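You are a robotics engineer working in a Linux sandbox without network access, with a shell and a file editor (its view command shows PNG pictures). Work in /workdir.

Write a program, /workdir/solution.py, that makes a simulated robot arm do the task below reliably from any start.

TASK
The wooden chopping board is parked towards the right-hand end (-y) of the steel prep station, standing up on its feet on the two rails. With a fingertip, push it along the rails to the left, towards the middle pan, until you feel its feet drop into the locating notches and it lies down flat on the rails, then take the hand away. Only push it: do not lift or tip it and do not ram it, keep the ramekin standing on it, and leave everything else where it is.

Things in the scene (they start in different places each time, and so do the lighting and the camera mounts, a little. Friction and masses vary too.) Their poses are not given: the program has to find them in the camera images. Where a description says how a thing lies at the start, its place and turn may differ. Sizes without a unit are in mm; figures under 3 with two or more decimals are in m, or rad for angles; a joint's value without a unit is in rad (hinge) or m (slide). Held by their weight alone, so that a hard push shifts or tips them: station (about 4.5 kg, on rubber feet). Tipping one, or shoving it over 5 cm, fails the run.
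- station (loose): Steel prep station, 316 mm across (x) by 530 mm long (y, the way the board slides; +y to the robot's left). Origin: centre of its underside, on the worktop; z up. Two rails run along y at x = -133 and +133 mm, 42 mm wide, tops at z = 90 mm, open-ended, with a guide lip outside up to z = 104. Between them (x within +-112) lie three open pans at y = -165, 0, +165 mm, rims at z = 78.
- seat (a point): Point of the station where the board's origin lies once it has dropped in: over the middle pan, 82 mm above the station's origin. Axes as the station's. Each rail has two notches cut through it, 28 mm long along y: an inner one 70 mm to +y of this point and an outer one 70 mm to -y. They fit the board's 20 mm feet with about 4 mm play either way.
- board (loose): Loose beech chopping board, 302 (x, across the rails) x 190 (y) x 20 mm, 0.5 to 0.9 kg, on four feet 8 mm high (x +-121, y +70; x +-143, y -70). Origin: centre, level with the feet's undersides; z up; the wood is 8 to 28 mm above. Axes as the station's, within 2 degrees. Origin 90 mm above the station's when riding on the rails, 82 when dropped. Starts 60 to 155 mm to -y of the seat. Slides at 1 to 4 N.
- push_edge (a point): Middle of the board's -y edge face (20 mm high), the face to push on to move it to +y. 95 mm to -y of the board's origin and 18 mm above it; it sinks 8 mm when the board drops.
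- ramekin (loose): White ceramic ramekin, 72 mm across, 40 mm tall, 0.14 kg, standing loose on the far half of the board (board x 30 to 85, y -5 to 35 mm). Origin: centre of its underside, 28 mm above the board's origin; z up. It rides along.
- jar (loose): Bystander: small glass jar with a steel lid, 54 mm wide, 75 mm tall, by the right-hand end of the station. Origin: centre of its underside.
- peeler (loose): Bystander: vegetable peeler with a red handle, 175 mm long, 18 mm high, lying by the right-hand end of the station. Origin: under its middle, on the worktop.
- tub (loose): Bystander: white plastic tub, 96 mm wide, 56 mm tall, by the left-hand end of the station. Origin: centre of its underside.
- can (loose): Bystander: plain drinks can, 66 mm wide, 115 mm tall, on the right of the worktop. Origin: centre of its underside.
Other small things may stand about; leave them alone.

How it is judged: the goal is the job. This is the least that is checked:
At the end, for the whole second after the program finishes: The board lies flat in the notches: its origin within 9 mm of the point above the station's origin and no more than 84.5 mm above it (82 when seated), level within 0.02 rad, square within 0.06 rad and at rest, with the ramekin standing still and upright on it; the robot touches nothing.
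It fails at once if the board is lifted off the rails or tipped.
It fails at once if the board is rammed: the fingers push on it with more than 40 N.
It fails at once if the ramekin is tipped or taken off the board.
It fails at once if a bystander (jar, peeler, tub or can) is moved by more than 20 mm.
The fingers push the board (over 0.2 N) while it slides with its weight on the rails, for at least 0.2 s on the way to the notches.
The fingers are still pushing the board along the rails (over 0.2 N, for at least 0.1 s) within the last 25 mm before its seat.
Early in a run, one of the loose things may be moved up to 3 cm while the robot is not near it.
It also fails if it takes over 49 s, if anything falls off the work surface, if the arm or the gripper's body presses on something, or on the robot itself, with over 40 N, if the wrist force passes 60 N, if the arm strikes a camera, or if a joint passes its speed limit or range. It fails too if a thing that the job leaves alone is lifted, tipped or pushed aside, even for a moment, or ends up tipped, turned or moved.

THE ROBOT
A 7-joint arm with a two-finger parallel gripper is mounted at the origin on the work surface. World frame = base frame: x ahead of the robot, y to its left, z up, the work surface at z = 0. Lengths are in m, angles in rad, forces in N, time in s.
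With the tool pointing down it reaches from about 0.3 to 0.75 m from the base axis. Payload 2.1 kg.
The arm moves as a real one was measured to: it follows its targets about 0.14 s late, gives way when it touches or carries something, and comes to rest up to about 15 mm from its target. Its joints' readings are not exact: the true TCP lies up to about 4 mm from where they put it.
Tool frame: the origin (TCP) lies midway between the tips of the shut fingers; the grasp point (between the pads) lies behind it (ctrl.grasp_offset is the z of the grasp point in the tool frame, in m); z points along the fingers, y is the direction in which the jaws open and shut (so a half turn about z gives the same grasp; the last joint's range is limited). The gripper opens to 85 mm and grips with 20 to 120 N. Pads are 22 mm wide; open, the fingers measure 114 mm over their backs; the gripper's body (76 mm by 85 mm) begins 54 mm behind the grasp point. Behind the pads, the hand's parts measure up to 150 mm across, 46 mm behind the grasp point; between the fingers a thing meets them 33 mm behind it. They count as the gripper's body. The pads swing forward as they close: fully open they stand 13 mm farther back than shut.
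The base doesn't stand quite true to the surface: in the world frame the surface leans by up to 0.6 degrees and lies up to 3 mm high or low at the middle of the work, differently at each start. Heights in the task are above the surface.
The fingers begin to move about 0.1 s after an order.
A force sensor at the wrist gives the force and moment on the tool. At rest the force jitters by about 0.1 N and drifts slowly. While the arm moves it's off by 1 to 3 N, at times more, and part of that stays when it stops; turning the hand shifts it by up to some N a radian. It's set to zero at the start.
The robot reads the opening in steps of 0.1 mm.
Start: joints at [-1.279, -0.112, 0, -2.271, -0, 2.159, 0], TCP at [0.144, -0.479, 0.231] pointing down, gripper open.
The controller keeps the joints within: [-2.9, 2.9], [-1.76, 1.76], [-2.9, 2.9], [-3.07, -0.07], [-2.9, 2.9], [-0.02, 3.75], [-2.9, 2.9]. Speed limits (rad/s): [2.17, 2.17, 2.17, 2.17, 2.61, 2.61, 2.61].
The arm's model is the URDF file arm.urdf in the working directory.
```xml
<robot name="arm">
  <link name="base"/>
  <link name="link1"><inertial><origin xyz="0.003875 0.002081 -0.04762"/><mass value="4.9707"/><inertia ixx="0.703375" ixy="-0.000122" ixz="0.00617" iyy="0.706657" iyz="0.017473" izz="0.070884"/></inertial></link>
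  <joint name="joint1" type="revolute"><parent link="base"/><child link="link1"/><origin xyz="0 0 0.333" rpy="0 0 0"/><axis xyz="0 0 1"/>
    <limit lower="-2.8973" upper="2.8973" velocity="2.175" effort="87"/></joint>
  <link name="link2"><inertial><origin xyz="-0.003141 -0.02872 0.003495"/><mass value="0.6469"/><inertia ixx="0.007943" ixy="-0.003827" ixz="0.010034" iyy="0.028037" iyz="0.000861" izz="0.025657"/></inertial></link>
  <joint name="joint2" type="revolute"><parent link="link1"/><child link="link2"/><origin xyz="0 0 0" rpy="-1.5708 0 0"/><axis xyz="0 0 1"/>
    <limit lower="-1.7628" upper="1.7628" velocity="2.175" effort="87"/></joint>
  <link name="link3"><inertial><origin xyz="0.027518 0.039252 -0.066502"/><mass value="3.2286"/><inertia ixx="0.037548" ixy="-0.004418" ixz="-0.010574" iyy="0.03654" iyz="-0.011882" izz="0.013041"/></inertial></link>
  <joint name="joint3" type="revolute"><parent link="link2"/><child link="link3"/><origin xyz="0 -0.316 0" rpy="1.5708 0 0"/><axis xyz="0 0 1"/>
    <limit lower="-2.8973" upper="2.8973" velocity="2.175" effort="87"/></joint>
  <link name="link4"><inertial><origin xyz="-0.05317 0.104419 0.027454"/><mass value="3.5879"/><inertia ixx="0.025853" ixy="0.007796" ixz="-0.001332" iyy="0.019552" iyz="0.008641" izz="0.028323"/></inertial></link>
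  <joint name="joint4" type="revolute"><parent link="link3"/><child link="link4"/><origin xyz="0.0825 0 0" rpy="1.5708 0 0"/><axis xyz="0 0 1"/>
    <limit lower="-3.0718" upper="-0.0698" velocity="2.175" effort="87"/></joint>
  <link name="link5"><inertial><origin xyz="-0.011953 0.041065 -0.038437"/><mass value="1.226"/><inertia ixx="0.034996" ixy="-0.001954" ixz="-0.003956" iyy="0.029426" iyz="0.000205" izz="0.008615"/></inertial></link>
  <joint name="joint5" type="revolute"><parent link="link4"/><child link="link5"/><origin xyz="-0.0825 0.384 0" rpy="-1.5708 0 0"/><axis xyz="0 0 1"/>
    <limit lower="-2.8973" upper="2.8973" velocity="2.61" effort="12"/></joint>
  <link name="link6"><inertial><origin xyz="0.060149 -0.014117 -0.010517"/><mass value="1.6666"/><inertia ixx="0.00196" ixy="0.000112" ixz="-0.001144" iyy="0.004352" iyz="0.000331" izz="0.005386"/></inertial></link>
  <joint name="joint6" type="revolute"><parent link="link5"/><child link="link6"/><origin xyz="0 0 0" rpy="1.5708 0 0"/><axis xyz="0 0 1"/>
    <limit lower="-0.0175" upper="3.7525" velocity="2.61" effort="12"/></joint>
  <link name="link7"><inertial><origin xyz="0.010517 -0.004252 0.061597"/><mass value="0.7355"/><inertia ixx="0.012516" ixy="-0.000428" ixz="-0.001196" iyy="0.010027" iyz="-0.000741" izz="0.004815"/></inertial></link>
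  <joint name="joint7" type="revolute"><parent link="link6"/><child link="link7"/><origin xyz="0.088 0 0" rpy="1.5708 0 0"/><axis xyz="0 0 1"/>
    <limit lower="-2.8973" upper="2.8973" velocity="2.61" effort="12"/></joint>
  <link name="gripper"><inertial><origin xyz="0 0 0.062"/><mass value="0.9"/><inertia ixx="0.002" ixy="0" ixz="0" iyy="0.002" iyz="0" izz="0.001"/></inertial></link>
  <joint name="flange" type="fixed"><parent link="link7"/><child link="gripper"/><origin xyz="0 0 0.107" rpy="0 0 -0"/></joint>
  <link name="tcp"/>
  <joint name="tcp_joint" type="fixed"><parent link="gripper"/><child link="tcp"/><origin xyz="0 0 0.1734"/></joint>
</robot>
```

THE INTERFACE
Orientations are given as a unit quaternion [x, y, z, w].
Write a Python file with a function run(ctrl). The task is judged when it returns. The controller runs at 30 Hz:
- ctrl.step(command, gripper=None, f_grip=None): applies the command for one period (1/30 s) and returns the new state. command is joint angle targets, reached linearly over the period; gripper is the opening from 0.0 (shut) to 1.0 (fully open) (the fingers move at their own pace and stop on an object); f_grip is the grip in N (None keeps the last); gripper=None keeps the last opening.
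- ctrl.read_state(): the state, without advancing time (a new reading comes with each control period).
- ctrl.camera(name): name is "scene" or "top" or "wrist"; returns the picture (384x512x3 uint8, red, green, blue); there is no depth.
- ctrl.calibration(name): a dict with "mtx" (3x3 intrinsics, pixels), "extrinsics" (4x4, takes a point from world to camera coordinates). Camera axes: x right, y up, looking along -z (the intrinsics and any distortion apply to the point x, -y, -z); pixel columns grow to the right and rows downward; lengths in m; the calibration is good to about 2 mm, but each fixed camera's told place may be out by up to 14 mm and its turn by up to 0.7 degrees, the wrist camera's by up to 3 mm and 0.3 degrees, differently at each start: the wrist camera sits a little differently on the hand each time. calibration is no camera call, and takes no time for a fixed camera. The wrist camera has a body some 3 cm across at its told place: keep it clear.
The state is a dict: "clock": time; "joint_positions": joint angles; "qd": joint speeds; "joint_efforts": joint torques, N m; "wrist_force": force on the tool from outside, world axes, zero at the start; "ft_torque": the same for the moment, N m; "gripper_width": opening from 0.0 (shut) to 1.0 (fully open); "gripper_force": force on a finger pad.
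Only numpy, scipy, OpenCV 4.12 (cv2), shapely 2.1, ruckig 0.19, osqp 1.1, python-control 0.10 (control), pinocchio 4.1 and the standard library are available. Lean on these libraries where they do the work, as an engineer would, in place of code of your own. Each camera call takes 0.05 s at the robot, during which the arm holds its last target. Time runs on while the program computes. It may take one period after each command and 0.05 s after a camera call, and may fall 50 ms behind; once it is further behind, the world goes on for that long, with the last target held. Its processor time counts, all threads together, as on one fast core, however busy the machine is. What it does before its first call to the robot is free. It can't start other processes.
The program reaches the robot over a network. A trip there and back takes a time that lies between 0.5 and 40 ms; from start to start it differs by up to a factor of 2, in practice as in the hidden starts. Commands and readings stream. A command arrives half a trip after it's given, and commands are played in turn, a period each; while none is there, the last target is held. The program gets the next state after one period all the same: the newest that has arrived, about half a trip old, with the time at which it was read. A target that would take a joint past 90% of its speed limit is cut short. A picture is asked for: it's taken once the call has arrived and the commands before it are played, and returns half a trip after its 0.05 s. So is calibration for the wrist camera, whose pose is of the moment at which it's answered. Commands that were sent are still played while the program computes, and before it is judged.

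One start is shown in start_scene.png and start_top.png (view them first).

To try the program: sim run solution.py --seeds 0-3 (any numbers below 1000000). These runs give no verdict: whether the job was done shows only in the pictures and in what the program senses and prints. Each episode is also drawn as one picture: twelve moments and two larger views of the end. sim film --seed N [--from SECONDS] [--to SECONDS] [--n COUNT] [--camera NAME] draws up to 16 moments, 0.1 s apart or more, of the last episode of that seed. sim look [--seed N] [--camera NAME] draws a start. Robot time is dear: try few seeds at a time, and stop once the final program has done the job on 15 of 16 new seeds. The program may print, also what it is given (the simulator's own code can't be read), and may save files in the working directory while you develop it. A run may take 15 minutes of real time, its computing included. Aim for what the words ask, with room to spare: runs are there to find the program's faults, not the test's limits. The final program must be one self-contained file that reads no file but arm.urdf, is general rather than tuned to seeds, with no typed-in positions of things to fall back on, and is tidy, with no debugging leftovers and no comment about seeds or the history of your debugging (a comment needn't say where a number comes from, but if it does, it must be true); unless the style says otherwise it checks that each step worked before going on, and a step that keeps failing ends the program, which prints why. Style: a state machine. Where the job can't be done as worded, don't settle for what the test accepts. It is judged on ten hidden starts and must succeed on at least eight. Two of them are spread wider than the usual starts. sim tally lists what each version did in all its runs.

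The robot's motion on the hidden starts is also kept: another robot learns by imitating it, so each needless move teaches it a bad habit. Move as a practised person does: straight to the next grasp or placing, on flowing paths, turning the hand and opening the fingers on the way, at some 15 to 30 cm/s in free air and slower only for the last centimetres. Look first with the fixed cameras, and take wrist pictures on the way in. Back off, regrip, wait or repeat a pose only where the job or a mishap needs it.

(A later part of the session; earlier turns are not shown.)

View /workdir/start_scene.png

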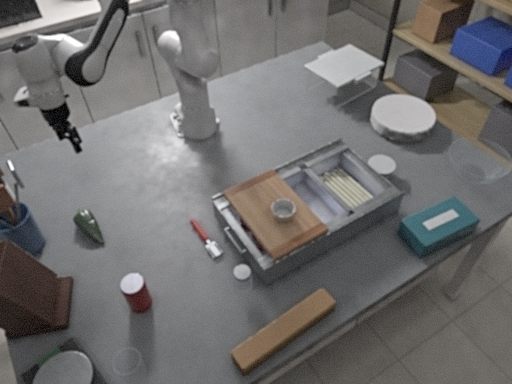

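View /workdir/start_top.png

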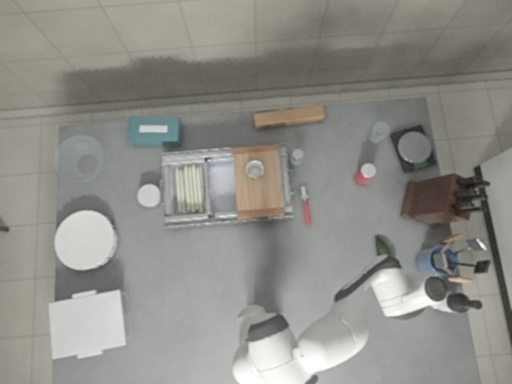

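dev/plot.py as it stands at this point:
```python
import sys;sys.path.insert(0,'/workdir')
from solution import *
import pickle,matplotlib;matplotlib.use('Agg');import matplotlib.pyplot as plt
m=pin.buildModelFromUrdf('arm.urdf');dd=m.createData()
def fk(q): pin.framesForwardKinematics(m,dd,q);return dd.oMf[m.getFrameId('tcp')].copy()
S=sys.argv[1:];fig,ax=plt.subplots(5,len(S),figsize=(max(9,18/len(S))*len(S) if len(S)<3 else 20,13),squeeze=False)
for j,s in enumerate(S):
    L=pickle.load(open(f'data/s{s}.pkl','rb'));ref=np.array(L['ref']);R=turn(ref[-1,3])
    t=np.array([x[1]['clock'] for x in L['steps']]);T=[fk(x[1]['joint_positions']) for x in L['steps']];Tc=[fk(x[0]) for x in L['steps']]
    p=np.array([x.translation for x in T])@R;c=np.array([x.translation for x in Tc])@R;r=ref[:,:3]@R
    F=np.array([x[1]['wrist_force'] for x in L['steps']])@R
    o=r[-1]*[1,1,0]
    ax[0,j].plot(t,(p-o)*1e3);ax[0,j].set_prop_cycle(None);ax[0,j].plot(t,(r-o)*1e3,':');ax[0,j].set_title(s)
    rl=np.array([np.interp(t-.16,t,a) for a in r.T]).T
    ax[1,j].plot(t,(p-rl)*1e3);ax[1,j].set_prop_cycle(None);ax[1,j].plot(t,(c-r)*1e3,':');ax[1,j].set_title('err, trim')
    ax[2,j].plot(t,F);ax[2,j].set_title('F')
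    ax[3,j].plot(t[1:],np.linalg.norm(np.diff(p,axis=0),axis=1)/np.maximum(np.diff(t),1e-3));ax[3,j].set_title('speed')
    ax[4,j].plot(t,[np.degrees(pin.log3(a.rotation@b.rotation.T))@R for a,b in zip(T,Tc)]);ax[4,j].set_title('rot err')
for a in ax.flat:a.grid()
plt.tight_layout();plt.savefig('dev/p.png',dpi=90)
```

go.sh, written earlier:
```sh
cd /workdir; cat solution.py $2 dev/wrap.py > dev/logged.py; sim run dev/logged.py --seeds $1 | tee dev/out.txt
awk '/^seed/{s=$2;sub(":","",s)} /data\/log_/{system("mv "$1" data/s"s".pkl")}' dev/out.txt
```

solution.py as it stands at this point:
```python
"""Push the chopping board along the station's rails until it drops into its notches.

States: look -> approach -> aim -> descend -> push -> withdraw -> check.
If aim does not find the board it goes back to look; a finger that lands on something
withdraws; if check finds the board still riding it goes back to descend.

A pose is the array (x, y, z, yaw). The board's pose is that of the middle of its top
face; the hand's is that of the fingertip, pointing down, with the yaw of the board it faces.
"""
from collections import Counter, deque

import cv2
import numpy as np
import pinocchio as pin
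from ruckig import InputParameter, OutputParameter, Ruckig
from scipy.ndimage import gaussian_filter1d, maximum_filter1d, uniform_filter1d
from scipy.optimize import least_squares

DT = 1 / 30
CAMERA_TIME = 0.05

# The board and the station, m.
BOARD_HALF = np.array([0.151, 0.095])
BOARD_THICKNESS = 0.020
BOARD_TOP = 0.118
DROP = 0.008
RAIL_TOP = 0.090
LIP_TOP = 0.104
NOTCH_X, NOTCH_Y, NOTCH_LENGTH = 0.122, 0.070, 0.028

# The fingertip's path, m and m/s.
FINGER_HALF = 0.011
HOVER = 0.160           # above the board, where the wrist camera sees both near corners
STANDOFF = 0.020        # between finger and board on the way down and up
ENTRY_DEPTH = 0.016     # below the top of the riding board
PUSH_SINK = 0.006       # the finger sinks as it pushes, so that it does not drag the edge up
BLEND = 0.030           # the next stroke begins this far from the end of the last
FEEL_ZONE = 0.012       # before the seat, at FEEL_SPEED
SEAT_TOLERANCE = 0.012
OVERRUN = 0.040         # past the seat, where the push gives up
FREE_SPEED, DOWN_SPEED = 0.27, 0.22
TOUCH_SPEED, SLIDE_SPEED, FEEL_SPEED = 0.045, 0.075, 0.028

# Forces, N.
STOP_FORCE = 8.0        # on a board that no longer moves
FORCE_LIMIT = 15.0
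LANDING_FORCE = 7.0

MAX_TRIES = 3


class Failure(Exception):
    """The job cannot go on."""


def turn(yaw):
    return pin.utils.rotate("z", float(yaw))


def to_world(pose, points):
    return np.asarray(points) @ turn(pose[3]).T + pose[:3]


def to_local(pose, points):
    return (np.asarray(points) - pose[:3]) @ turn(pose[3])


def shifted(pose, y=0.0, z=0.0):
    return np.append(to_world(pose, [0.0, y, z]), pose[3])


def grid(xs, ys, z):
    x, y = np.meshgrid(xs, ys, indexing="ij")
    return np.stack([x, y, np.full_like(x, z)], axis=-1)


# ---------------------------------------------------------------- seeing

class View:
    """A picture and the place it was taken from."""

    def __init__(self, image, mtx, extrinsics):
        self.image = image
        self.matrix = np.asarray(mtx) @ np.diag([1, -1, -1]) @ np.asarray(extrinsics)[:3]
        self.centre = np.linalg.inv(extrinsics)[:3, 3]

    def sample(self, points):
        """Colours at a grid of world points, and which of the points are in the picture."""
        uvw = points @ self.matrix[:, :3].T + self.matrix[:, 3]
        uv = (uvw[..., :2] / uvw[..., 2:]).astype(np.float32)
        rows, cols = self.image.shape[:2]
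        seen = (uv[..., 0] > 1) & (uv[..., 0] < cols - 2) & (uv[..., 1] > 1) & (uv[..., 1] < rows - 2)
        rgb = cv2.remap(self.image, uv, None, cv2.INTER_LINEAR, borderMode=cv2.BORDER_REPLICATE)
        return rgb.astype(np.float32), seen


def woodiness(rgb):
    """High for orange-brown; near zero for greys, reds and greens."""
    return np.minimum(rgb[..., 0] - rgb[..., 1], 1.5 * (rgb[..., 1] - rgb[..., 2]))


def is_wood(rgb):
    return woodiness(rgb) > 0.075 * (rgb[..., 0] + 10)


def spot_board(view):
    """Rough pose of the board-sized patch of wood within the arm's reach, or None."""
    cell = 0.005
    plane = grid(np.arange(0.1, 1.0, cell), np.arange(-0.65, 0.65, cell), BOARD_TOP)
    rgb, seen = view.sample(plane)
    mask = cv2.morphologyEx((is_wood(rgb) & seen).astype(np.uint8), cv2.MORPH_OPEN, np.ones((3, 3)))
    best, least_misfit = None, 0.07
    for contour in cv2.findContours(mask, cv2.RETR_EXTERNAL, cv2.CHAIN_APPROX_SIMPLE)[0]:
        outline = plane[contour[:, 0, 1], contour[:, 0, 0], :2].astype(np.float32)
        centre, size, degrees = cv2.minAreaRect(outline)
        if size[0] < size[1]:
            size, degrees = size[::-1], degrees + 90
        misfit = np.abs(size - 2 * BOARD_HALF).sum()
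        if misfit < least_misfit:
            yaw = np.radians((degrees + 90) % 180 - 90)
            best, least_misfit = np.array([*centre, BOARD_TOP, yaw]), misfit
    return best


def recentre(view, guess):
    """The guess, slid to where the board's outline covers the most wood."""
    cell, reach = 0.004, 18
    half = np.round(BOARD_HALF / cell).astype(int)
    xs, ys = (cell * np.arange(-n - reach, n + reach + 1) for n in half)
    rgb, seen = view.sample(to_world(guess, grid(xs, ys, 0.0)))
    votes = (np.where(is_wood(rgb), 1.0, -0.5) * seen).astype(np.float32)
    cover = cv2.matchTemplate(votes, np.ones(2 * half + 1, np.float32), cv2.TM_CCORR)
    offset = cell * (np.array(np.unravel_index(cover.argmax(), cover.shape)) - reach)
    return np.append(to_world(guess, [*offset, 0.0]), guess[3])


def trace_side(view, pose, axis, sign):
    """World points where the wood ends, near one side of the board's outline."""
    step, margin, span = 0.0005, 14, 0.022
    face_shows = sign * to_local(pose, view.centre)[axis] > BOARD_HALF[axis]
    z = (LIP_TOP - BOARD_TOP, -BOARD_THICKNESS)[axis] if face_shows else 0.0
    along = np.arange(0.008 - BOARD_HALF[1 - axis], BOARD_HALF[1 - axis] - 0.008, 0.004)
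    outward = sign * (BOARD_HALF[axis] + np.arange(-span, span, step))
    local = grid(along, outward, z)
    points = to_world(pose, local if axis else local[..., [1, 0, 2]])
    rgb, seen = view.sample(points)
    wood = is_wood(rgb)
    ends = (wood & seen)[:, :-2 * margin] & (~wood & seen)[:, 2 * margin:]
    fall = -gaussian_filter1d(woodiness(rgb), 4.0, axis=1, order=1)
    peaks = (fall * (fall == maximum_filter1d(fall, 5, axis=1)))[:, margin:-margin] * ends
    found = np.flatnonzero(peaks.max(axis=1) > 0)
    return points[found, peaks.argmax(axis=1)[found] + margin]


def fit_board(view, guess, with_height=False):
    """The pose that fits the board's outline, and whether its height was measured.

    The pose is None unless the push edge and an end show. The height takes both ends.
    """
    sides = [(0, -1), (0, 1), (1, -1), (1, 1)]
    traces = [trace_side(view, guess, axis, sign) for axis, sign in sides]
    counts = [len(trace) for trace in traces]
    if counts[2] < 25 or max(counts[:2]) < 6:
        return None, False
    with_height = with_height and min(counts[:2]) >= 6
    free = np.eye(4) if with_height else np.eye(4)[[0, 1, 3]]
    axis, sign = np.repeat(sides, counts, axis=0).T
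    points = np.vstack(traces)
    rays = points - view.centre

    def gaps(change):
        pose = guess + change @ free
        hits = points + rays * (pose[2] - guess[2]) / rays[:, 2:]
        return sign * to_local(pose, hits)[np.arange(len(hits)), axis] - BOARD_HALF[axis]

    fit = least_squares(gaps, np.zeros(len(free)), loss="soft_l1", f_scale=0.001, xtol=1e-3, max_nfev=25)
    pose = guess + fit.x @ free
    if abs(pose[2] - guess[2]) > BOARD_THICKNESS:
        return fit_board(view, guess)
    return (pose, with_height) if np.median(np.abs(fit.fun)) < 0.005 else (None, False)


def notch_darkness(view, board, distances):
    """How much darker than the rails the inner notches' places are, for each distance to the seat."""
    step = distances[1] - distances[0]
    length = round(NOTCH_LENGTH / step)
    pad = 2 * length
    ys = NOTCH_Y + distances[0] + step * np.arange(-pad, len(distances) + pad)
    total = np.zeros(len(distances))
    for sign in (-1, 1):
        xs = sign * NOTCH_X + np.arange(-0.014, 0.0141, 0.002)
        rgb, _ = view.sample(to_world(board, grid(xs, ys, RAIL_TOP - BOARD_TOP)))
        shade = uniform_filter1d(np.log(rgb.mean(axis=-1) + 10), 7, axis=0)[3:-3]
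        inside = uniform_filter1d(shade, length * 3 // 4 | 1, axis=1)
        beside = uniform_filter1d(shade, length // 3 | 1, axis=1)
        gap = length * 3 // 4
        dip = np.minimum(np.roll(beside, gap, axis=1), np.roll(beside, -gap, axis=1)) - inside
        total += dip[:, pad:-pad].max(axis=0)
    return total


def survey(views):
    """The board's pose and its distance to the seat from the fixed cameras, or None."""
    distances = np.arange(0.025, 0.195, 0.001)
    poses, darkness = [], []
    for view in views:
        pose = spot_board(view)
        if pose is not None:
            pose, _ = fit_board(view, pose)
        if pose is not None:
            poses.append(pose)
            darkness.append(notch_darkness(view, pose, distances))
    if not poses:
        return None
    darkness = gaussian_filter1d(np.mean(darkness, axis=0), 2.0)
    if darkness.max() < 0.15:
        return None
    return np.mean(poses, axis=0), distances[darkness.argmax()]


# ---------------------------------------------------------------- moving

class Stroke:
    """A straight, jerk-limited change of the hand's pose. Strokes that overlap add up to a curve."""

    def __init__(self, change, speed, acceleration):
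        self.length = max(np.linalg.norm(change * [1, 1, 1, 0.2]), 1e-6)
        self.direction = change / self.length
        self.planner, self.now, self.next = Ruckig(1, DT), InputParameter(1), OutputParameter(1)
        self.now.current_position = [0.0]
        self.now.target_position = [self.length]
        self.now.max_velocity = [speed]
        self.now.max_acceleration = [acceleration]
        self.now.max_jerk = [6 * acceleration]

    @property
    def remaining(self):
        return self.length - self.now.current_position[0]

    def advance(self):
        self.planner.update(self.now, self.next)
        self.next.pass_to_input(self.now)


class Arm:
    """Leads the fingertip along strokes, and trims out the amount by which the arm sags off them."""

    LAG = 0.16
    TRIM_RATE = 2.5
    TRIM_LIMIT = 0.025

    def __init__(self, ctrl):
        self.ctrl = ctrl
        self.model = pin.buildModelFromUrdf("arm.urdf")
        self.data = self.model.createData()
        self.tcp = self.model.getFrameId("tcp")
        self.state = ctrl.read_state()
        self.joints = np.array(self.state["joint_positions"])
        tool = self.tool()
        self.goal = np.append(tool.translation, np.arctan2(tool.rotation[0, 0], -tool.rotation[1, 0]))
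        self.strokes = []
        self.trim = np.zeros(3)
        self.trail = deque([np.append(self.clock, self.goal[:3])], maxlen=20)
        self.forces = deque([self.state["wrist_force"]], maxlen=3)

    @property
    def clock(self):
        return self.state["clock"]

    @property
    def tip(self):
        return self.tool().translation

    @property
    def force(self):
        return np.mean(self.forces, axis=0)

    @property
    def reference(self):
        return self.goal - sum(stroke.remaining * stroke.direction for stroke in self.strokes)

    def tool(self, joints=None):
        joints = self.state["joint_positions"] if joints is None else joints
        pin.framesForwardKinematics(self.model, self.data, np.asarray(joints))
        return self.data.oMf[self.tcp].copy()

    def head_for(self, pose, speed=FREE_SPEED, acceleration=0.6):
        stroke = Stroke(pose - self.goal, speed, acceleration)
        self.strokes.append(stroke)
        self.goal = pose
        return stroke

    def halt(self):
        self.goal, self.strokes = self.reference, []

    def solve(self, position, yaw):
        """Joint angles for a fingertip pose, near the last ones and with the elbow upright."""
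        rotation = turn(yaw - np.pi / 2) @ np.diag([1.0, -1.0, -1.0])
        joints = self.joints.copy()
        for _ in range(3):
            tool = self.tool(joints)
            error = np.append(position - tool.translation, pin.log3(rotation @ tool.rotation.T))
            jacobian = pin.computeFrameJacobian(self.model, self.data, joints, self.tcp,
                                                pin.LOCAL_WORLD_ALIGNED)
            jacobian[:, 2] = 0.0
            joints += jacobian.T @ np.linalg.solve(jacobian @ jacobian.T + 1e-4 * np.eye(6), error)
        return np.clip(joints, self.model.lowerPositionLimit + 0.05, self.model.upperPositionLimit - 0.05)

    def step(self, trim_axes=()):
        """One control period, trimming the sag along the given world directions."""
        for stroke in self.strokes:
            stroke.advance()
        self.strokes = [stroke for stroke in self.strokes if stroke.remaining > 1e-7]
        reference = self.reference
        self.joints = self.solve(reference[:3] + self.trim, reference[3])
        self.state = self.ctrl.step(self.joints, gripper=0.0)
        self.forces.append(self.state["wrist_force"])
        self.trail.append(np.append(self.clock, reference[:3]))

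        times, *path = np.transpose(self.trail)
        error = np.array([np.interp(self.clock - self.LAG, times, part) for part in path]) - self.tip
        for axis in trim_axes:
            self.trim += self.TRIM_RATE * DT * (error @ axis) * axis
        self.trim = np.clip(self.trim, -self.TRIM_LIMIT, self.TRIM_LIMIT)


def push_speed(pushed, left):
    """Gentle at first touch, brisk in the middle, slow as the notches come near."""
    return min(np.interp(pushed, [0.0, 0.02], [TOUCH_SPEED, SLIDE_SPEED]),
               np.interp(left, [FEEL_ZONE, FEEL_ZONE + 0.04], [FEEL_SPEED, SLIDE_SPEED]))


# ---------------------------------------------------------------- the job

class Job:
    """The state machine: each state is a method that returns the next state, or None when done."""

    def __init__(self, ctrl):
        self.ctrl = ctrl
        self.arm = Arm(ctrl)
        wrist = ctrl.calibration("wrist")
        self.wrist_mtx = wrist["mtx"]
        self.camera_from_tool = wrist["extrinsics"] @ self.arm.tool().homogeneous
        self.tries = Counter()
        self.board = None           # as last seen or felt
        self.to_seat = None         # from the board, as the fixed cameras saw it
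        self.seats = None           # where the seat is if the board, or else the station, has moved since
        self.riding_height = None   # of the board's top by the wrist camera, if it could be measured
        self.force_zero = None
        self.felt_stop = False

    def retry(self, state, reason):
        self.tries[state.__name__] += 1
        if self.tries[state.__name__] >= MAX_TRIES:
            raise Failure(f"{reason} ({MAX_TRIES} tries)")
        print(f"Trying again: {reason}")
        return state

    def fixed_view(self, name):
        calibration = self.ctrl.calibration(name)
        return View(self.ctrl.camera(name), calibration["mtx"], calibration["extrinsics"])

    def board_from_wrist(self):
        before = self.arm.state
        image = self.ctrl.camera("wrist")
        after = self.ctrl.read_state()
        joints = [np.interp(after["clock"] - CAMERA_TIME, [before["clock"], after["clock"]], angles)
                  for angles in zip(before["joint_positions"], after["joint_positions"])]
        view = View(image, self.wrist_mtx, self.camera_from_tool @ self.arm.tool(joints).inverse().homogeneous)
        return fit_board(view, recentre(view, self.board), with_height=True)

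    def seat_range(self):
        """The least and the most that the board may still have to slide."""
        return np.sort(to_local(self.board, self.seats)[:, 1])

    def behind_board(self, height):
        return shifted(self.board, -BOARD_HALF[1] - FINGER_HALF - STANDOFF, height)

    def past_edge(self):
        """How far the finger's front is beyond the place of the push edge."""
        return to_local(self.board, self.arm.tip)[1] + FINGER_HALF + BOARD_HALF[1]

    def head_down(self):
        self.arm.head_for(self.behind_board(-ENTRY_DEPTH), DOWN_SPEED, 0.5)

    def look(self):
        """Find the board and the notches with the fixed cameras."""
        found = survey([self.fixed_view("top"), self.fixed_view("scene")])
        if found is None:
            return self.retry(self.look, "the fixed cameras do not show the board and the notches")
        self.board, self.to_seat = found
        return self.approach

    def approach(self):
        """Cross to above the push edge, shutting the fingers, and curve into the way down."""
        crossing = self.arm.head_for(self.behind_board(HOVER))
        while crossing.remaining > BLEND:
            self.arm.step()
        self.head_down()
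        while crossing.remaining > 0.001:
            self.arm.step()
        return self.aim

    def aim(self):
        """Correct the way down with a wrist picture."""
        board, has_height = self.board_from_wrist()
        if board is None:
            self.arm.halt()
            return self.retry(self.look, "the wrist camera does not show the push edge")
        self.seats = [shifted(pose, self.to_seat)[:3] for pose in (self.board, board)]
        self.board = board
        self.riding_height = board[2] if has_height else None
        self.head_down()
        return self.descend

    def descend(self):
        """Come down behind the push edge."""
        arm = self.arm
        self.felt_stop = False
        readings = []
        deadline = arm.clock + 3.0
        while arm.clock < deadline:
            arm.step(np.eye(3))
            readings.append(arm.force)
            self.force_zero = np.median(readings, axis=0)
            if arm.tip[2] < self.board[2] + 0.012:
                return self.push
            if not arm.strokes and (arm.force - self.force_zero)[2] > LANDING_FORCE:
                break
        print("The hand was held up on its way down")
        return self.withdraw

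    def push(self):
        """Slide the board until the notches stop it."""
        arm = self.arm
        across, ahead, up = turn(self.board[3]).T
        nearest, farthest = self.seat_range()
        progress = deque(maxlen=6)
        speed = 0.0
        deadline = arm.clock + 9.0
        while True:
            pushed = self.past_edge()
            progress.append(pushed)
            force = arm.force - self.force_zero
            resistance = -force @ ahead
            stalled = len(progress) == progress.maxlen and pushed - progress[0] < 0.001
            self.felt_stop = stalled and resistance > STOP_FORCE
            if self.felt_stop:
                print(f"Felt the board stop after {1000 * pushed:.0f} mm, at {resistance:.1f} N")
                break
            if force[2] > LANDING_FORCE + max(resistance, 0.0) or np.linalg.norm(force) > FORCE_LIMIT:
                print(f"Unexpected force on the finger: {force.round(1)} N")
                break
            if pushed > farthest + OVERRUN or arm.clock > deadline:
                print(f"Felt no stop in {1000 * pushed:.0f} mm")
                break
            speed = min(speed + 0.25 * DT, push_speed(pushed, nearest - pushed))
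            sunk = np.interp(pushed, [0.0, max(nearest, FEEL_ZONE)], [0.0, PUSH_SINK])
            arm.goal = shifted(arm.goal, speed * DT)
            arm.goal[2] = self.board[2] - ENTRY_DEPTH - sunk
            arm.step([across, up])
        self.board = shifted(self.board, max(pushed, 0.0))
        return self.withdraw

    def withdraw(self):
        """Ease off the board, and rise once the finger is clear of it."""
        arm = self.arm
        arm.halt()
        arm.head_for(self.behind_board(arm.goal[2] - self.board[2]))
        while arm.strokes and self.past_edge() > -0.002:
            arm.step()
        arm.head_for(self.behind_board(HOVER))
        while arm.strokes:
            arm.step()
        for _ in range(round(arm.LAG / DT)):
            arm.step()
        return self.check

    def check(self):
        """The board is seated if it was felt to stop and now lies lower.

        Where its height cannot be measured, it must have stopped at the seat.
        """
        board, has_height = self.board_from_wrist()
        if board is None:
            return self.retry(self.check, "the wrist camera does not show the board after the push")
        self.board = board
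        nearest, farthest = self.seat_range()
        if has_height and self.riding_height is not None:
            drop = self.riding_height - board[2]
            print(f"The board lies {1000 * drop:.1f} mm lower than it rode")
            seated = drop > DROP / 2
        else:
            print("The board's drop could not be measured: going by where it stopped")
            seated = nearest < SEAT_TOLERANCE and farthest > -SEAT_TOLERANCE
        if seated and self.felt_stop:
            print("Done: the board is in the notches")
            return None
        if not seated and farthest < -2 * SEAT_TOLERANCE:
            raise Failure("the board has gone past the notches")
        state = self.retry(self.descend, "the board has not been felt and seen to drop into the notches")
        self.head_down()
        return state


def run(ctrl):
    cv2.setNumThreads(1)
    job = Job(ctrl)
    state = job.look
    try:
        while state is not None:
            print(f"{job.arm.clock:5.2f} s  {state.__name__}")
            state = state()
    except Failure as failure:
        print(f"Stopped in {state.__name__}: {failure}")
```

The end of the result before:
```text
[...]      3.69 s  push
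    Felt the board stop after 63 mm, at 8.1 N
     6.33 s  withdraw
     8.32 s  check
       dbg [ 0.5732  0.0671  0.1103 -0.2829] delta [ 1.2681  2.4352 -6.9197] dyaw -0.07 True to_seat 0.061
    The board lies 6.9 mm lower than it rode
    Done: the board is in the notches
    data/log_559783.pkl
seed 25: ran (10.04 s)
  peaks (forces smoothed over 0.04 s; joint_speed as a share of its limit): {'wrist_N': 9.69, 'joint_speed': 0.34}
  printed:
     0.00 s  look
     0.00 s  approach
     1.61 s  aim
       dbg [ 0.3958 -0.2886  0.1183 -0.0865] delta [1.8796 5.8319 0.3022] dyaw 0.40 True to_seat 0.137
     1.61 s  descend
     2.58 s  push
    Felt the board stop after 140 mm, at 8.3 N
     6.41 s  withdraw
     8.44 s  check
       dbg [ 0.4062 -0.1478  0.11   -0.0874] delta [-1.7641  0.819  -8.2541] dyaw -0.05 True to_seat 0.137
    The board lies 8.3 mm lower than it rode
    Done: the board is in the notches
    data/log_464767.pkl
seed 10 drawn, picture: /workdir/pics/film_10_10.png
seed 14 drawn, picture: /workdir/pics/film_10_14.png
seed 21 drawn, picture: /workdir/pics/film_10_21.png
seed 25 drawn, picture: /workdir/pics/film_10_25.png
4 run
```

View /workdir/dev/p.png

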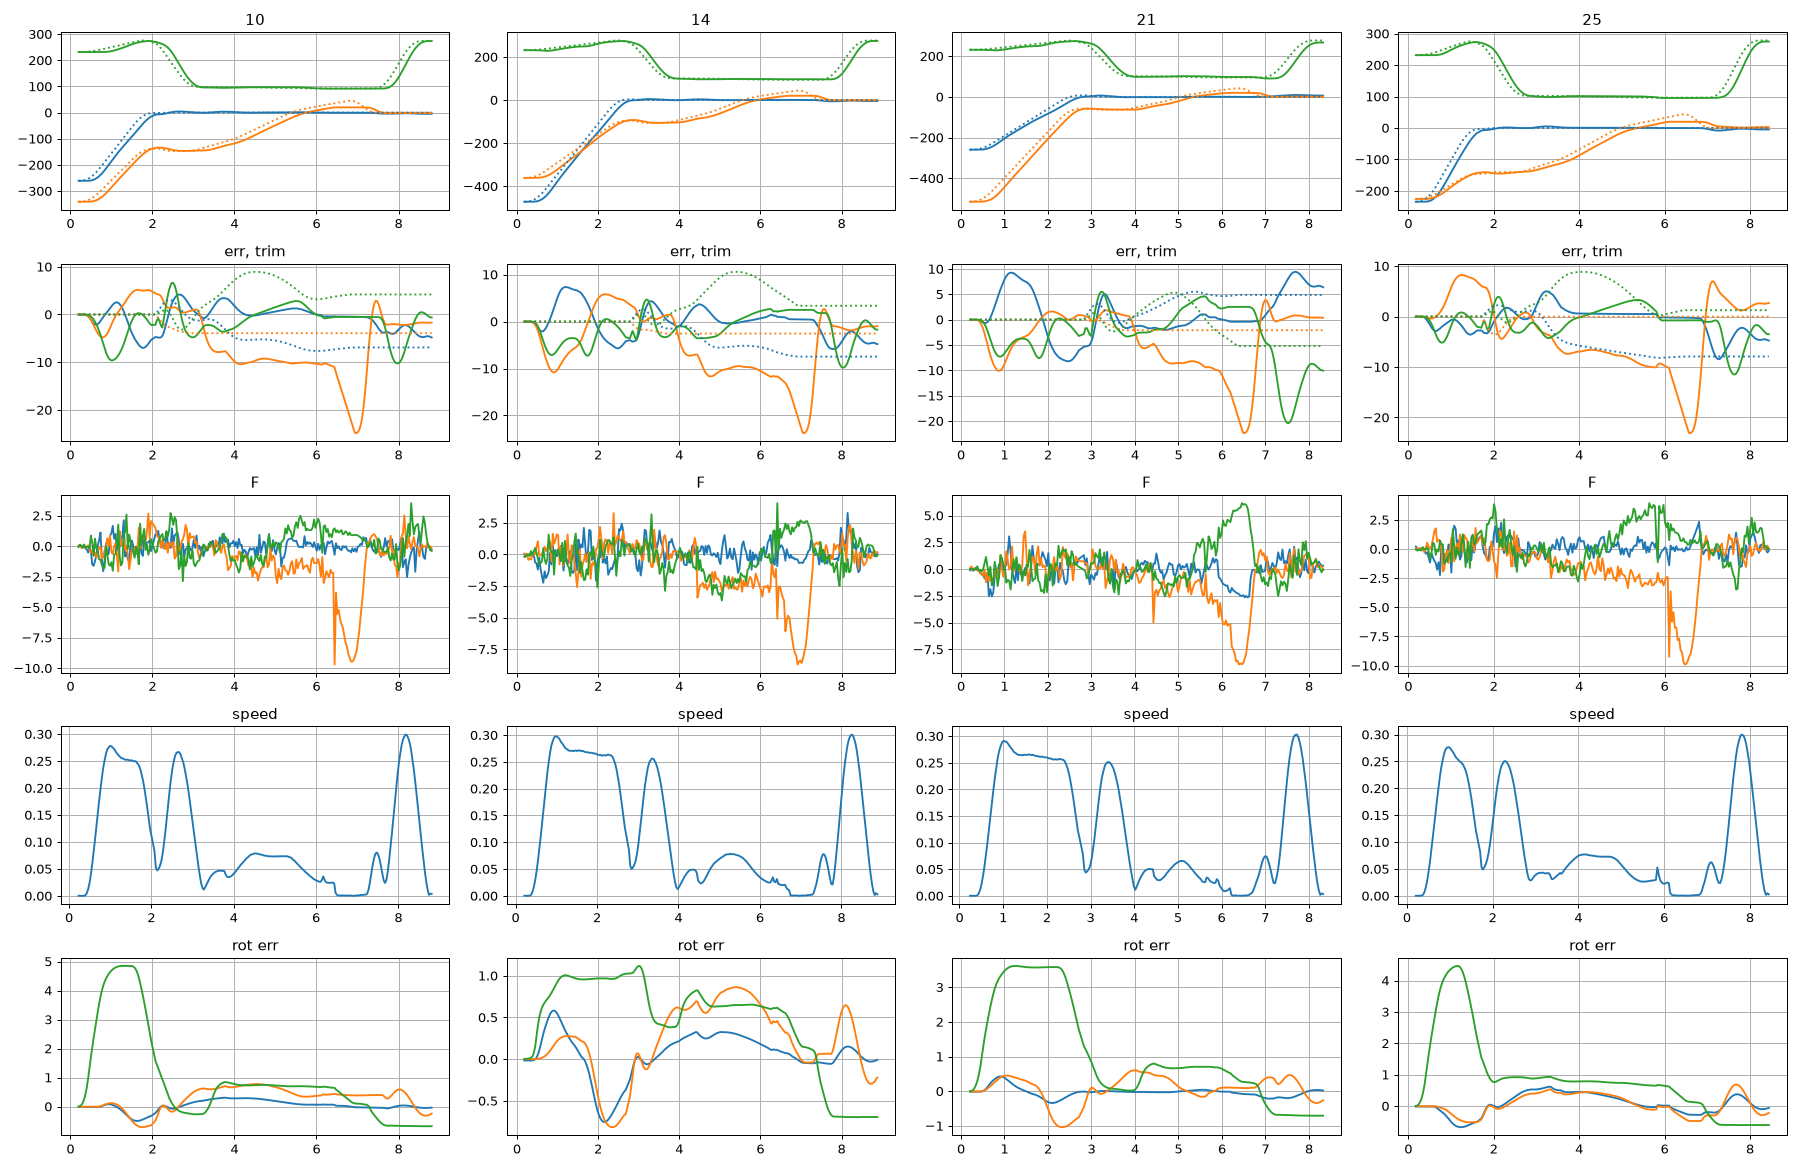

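```bash
cd /workdir; python3 - <<'E'
s=open('solution.py').read()
def rep(a,b):
    global s
    assert a in s,a
    s=s.replace(a,b)
rep('''ENTRY_DEPTH = 0.016     # below the top of the riding board
PUSH_SINK = 0.006       # the finger sinks as it pushes, so that it does not drag the edge up
''','''TIP_DEPTH = 0.018       # below the top of the riding board
PUSH_SLACK = 0.005      # left untrimmed in the push, so that the finger does not drag the edge up or aside
''')
rep("ENTRY_DEPTH), DOWN","TIP_DEPTH), DOWN")
rep('''            sunk = np.interp(pushed, [0.0, max(nearest, FEEL_ZONE)], [0.0, PUSH_SINK])
''','')
rep('''            arm.goal[2] = self.board[2] - ENTRY_DEPTH - sunk
            arm.step([across, up])''','''            arm.step([across, up], PUSH_SLACK)''')
rep('''trim_axes=()):
        """One control period, trimming the sag along the given world directions."""''','''trim_axes=(), slack=0.0):
        """One control period, trimming any sag beyond `slack` along the given world directions."""''')
rep('''            self.trim += self.TRIM_RATE * DT * (error @ axis) * axis''','''            sag = error @ axis
            self.trim += self.TRIM_RATE * DT * (sag - np.clip(sag, -slack, slack)) * axis''')
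rep("LANDING_FORCE = 7.0","LANDING_FORCE = 9.0")
rep("if not arm.strokes and (arm.force","if (arm.force")
rep('''            if force[2] > LANDING_FORCE + max(resistance, 0.0) or np.linalg.norm(force) > FORCE_LIMIT:''','''            if pushed > -STANDOFF / 2 and arm.tip[2] > self.board[2] - TIP_DEPTH / 3 and not arm.strokes:
                print("The finger has not come down behind the push edge")
                break
            if np.linalg.norm(force) > FORCE_LIMIT:''')
rep("if arm.tip[2] < self.board[2] + 0.012:","if arm.tip[2] < arm.goal[2] + BLEND:")
rep("BLEND = 0.030 ","BLEND = 0.040 ")
open('solution.py','w').write(s)
E
cat > dev/f_shift.py <<'E'

_s=survey
def survey(v):
    r=_s(v)
    sg=1 if r[0][3]>0 else -1
    return np.append(to_world(r[0],[0.03,0.0,0] if sg>0 else [0,0.03,0]),r[0][3]), r[1]-(0 if sg>0 else 0.03)
E
cat > dev/f_land.py <<'E'

_w=Job.board_from_wrist
def _ww(s):
    r=_w(s)
    if s.seats is None: return shifted(r[0],0.03),r[1]
    return r
Job.board_from_wrist=_ww
E
bash dev/go.sh 14,21 dev/f_shift.py; bash dev/go.sh 24 dev/f_land.py; bash dev/go.sh 19; python3 dev/plot.py 14 21 24 19
```

View /workdir/dev/p.png

```text
seed 14: ran (10.48 s)
  peaks (forces smoothed over 0.04 s; joint_speed as a share of its limit): {'wrist_N': 9.02, 'joint_speed': 0.28}
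  printed:
     0.00 s  look
     0.00 s  approach
     2.78 s  aim
       dbg [0.5044 0.0083 0.1165 0.2541] delta [-33.0421 -10.8946  -1.4774] dyaw -0.47 True to_seat 0.103
     2.78 s  descend
     3.62 s  push
    Felt the board stop after 106 mm, at 8.1 N
     6.85 s  withdraw
     8.88 s  check
       dbg [0.4799 0.1123 0.1084 0.2546] delta [ 2.3468  0.507  -8.1317] dyaw 0.03 True to_seat 0.103
    The board lies 8.1 mm lower than it rode
    Done: the board is in the notches
    data/log_472904.pkl
seed 21: ran (10.57 s)
  peaks (forces smoothed over 0.04 s; joint_speed as a share of its limit): {'wrist_N': 8.7, 'joint_speed': 0.33}
  printed:
     0.00 s  look
     0.00 s  approach
     2.81 s  aim
       dbg [ 0.5535  0.0041  0.1167 -0.2806] delta [ -8.6492 -35.8648  -1.3093] dyaw 0.61 True to_seat 0.031
     2.81 s  descend
     3.66 s  push
    Felt the board stop after 64 mm, at 8.1 N
     6.92 s  withdraw
     8.93 s  check
       dbg [ 0.5702  0.0679  0.1099 -0.2834] delta [-1.6076  2.398  -6.8302] dyaw -0.16 True to_seat 0.031
    The board lies 6.8 mm lower than it rode
    Done: the board is in the notches
    data/log_559783.pkl
seed 14 drawn, picture: /workdir/pics/film_12_14.png
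seed 21 drawn, picture: /workdir/pics/film_12_21.png
2 run
seed 24: ran (12.91 s)
  peaks (forces smoothed over 0.04 s; joint_speed as a share of its limit): {'wrist_N': 27.55, 'joint_speed': 0.29}
  printed:
     0.00 s  look
     0.00 s  approach
     2.52 s  aim
       dbg [0.4891 0.0264 0.1142 0.01  ] delta [-1.3644 28.6778 -3.8226] dyaw -0.24 True to_seat 0.100
     2.52 s  descend
     3.38 s  push
    Unexpected force on the finger: [-6.4 -0.8 14.5] N
     3.51 s  withdraw
     4.94 s  check
       dbg [ 0.4913 -0.0049  0.1152  0.0128] delta [  1.8665 -31.3181   0.9803] dyaw 0.16 True to_seat 0.100
    The board lies -1.0 mm lower than it rode
    Trying again: the board has not been felt and seen to drop into the notches
     4.94 s  descend
     6.12 s  push
    Felt the board stop after 102 mm, at 8.5 N
     9.25 s  withdraw
    11.28 s  check
       dbg [0.491  0.1012 0.1084 0.0084] delta [ 1.0848  3.9683 -6.7573] dyaw -0.25 True to_seat 0.100
    The board lies 5.8 mm lower than it rode
    Done: the board is in the notches
    data/log_618552.pkl
seed 24 drawn, picture: /workdir/pics/film_13_24.png
1 run
seed 19: ran (10.53 s)
  peaks (forces smoothed over 0.04 s; joint_speed as a share of its limit): {'wrist_N': 9.01, 'joint_speed': 0.36}
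  printed:
     0.00 s  look
     0.00 s  approach
     2.94 s  aim
       dbg [ 0.5156  0.1258  0.1149 -0.3075] delta [ 2.019  -6.6568 -3.0824] dyaw -0.42 True to_seat 0.086
     2.94 s  descend
     3.79 s  push
    Felt the board stop after 90 mm, at 8.3 N
     6.83 s  withdraw
     8.86 s  check
       dbg [ 0.5436  0.2122  0.1098 -0.3087] delta [ 0.5598  0.9542 -5.0957] dyaw -0.07 True to_seat 0.086
    The board lies 5.1 mm lower than it rode
    Done: the board is in the notches
    data/log_519948.pkl
seed 19 drawn, picture: /workdir/pics/film_14_19.png
1 run
```

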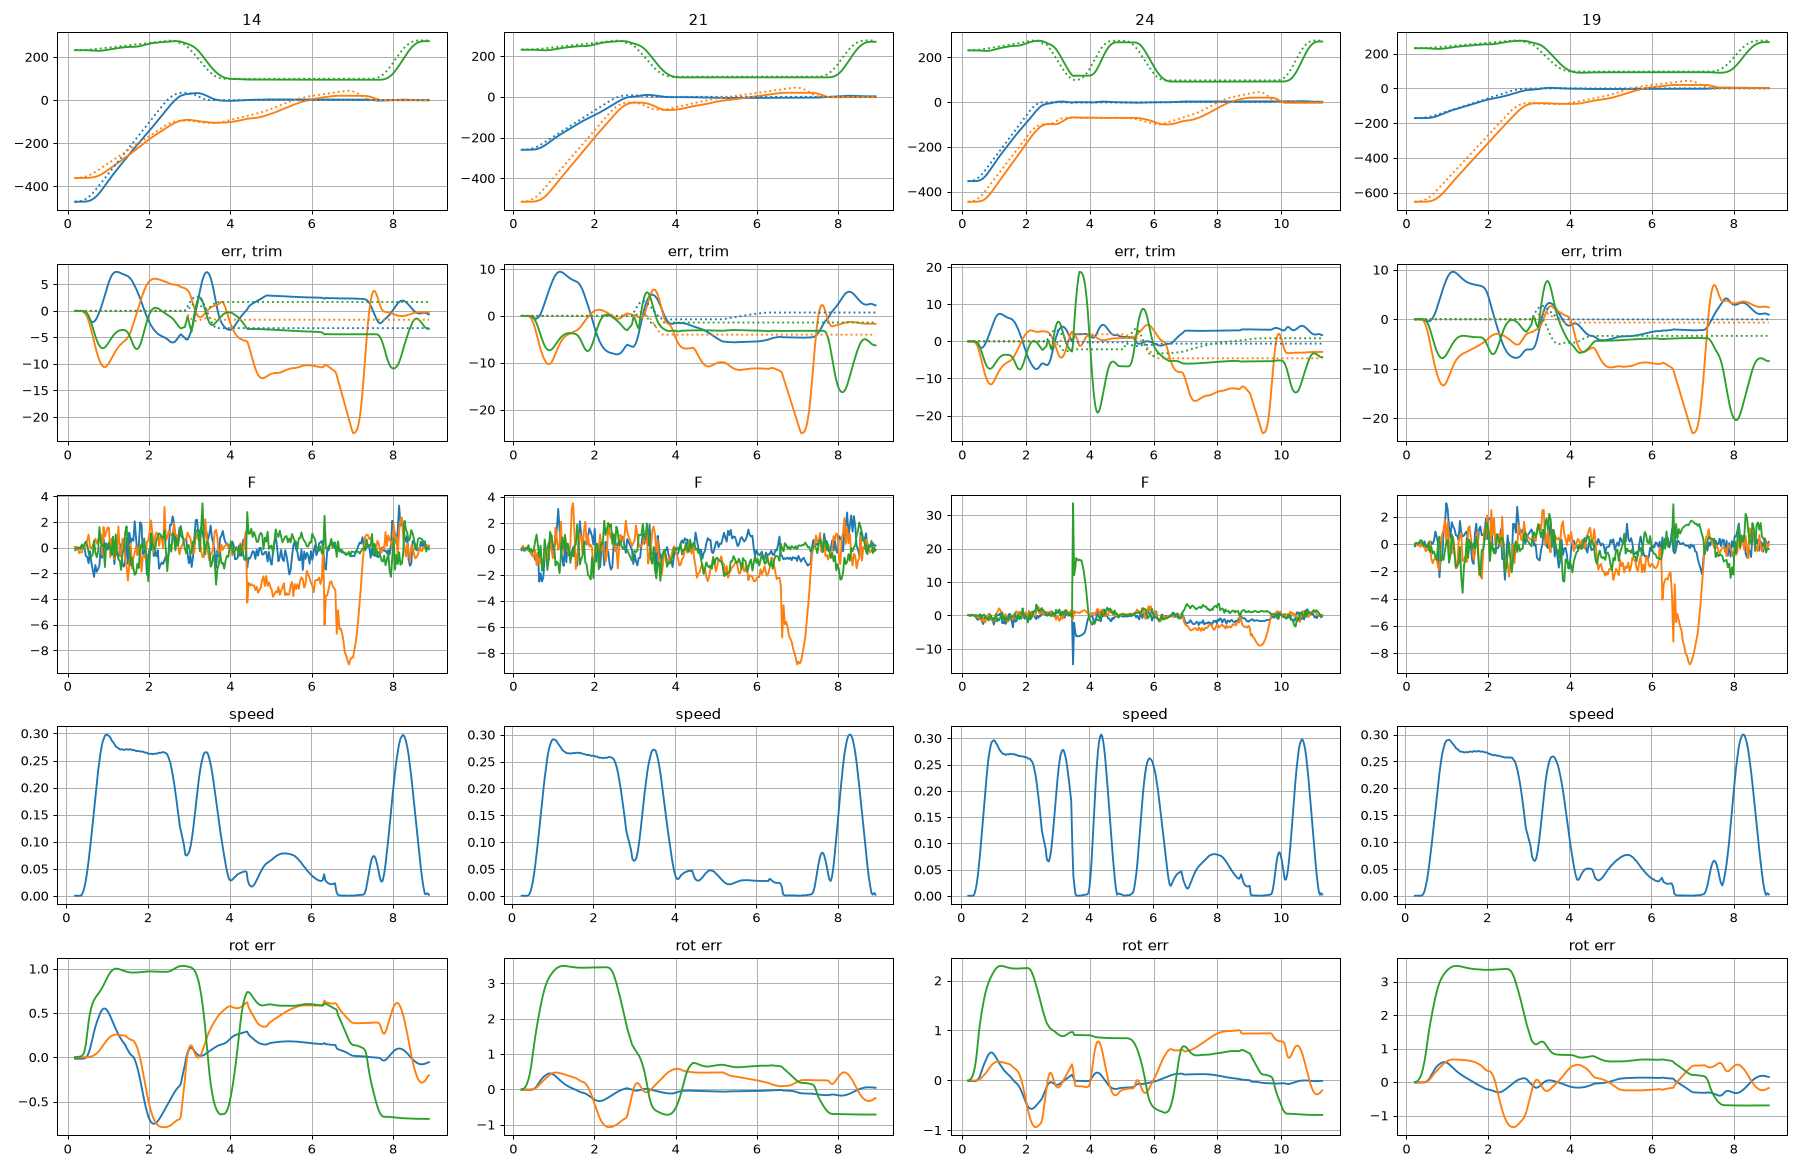

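```bash
cd /workdir; cat > dev/verify.py <<'E'
import sys;sys.path.insert(0,'/workdir')
from solution import *
import pickle
np.set_printoptions(precision=3,suppress=True,linewidth=160)
def bands(v,p):
    out=[]
    for sg in(-1,1):
        P=to_world(p,grid(np.arange(-.09,.0,.002),sg*np.arange(.108,.136,.0002),0.)[...,[1,0,2]])
        rgb,seen=v.sample(P);g=-gaussian_filter1d(rgb[...,1],5,axis=1,order=1)
        ok=seen.all(1)&is_wood(rgb).all(1);out.append(P[np.arange(len(P)),g.argmax(1)][ok])
    return out
ims=[]
for s in sys.argv[1:]:
    L=pickle.load(open(f'data/s{s}.pkl','rb'));V=[View(*a) for a in L['views']]
    b,d=survey(V[:2]);res=[]
    for v,g in((V[2],b),(V[-1],shifted(b,d))):
        p,_=fit_board(v,recentre(v,g),True);l,r=bands(v,p);e=trace_side(v,p,1,-1)
        def f(x):
            R=turn(p[3])@pin.exp3(x[3:]);o=p[:3]+x[:3];c=(v.centre-o)@R;out=[]
            for P,a,t in((l,0,-.121),(r,0,.121),(e,1,-.095)):
                q=(P-o)@R-c;out.append((c-q*c[2]/q[:,2:])[:,a]-t)
            return np.concatenate(out+[[x[4]*.1]])
        x=least_squares(f,np.zeros(6),loss='soft_l1',f_scale=3e-4).x
        res.append([p[2]*1e3,(p[2]+x[2]-.06*x[3])*1e3,x[3]]);ims.append(v.image[:200,:,::-1])
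    a,c=np.array(res);print(s,'outline drop %.1f  band z %.1f drop %.1f  pitch %.3f -> %.3f'%(a[0]-c[0],a[1],a[1]-c[1],a[2],c[2]))
while len(ims)%4: ims.append(ims[0]*0)
cv2.imwrite('dev/s.png',np.vstack([np.hstack(ims[i:i+4]) for i in range(0,len(ims),4)]))
E
python3 dev/verify.py 1 2 10 14 21 25 24 19
```

View /workdir/dev/s.png

```text
1 outline drop 7.3  band z 114.8 drop 8.0  pitch 0.004 -> 0.001
2 outline drop 6.4  band z 112.9 drop 7.6  pitch 0.017 -> 0.015
10 outline drop 7.0  band z 113.6 drop 7.4  pitch -0.008 -> -0.009
14 outline drop 8.1  band z 115.7 drop 8.8  pitch 0.005 -> 0.006
21 outline drop 7.0  band z 120.6 drop 12.3  pitch -0.064 -> -0.012
25 outline drop 8.3  band z 117.5 drop 8.5  pitch -0.004 -> -0.005
24 outline drop 5.8  band z 117.0 drop 9.3  pitch 0.002 -> -0.004
19 outline drop 5.1  band z 114.0 drop 6.3  pitch 0.018 -> 0.008
```

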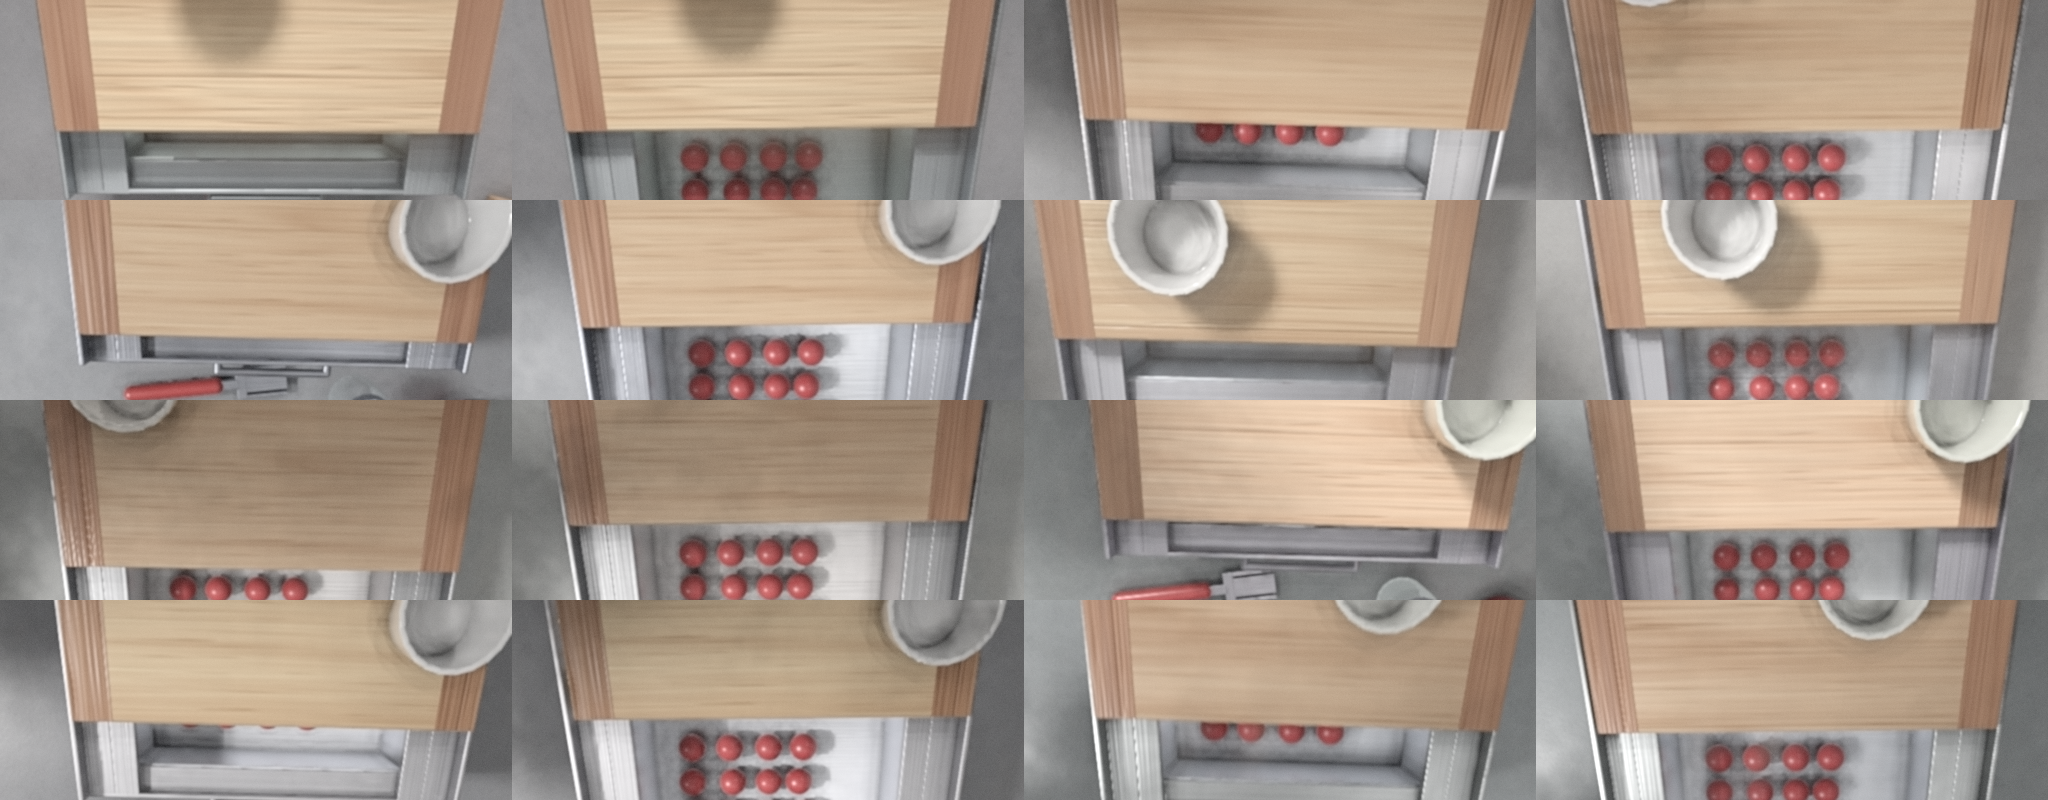

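```bash
cd /workdir; cat > dev/light.py <<'E'
import sys;sys.path.insert(0,'/workdir')
from solution import *
import pickle,time
Ls={s:pickle.load(open(f'data/s{s}.pkl','rb')) for s in (1,2,10,14,21,25,24,19)}
def go(L,g):
    V=[View(np.clip(a[0]*np.array(g),0,255).astype(np.uint8),*a[1:]) for a in L['views']]
    r=survey(V[:2])
    if r is None: return 'S'
    p,h=fit_board(V[2],recentre(V[2],r[0]),True)
    return 'W' if p is None else np.append(p[:3],r[1])
for g in([.5]*3,[1.15]*3,[1.3]*3,[1.05,1,.95],[.95,1,1.05],[.98,1.03,.98],[1.03,.97,1.03]):
    o=[]
    for L in Ls.values():
        a,b=go(L,[1,1,1]),go(L,g);o.append(b if isinstance(b,str) else '%.1f'%(abs(a-b).max()*1e3))
    print(g,o)
E
python3 dev/light.py
python3 - <<'E'
import sys;sys.path.insert(0,'/workdir')
from solution import *
o=[]
for i in range(6,38):
    a=cv2.GaussianBlur(cv2.imread(f'/workdir/pics/look_{i}.png')[130:280,140:380,::-1].astype(np.float32),(0,0),1);w=woodiness(a)/(a[...,0]+10)
    m=cv2.erode((w>.075).astype(np.uint8),np.ones((7,7)))>0
    o.append((np.percentile(w,70),np.percentile(w[m],10),np.percentile(a[...,0][m],90)))
print(np.min(o,0),np.max(o,0))
E
```

```text
[0.5, 0.5, 0.5] ['0.0', '0.0', '0.1', '1.0', '0.1', '0.2', '0.2', '0.1']
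[1.15, 1.15, 1.15] ['0.1', '0.1', '0.0', '1.0', '0.1', '0.2', '0.4', '0.1']
[1.3, 1.3, 1.3] ['W', '0.6', '0.1', '1.0', '0.1', '0.1', '1.0', '0.6']
[1.05, 1, 0.95] ['2.0', '0.7', '1.0', '0.2', '1.0', '1.0', '1.0', '1.0']
[0.95, 1, 1.05] ['W', '1.0', 'S', 'S', '6.1', '2.0', 'W', '0.6']
[0.98, 1.03, 0.98] ['W', '0.2', '20.9', 'S', '0.4', '0.3', 'W', '3.0']
[1.03, 0.97, 1.03] ['3.0', '0.5', '0.5', '0.1', '1.0', '1.0', '7.2', '0.7']
[-4.4438299e-02  9.0784572e-02  1.4082553e+02] [6.7813401e-03 1.4958699e-01 2.0837798e+02]
```

```bash
cd /workdir; python3 - <<'E'
s=open('solution.py').read()
def rep(a,b):
    global s
    assert a in s,a
    s=s.replace(a,b)
rep('''class View:
    """A picture''','''def white_balance(image):
    """Gains that make the picture's paler half, mostly worktop and steel, neutral."""
    pixels = image[::8, ::8].reshape(-1, 3).astype(np.float32) + 1
    tints = pixels / pixels.mean(axis=1, keepdims=True)
    saturation = np.ptp(tints, axis=1)
    return 1 / np.median(tints[saturation <= np.median(saturation)], axis=0)


class View:
    """A picture''')
rep("paler half","less colourful half")
rep("        self.image = image\n","        self.image = image\n        self.gains = white_balance(image)\n")
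rep("return rgb.astype(np.float32), seen","return rgb * self.gains, seen")
rep("> 0.075 *","> 0.06 *")
rep("DROP = 0.008\n","MIN_DROP = 0.0035       # of the 8 mm that the board sinks, what the wrist camera must see\n")
rep("drop > DROP / 2","drop > MIN_DROP")
open('solution.py','w').write(s)
E
python3 dev/light.py
```

```text
[0.5, 0.5, 0.5] ['0.1', '1.0', '0.0', '1.0', '1.0', '0.1', '0.1', '1.0']
[1.15, 1.15, 1.15] ['1.0', '0.2', '0.1', '0.1', '0.0', '0.2', '0.4', '0.0']
[1.3, 1.3, 1.3] ['W', '0.3', '0.4', '0.3', '0.1', '0.1', '0.6', '0.3']
[1.05, 1, 0.95] ['0.1', '0.3', '0.1', '0.1', '0.1', '0.2', '1.0', '0.2']
[0.95, 1, 1.05] ['0.1', '1.0', '1.0', '2.0', '0.1', '0.1', '1.0', '0.0']
[0.98, 1.03, 0.98] ['1.0', '0.2', '1.0', '0.1', '0.1', '0.3', '1.0', '1.0']
[1.03, 0.97, 1.03] ['0.1', '0.1', '0.1', '0.0', '0.0', '0.1', '0.1', '0.1']
```

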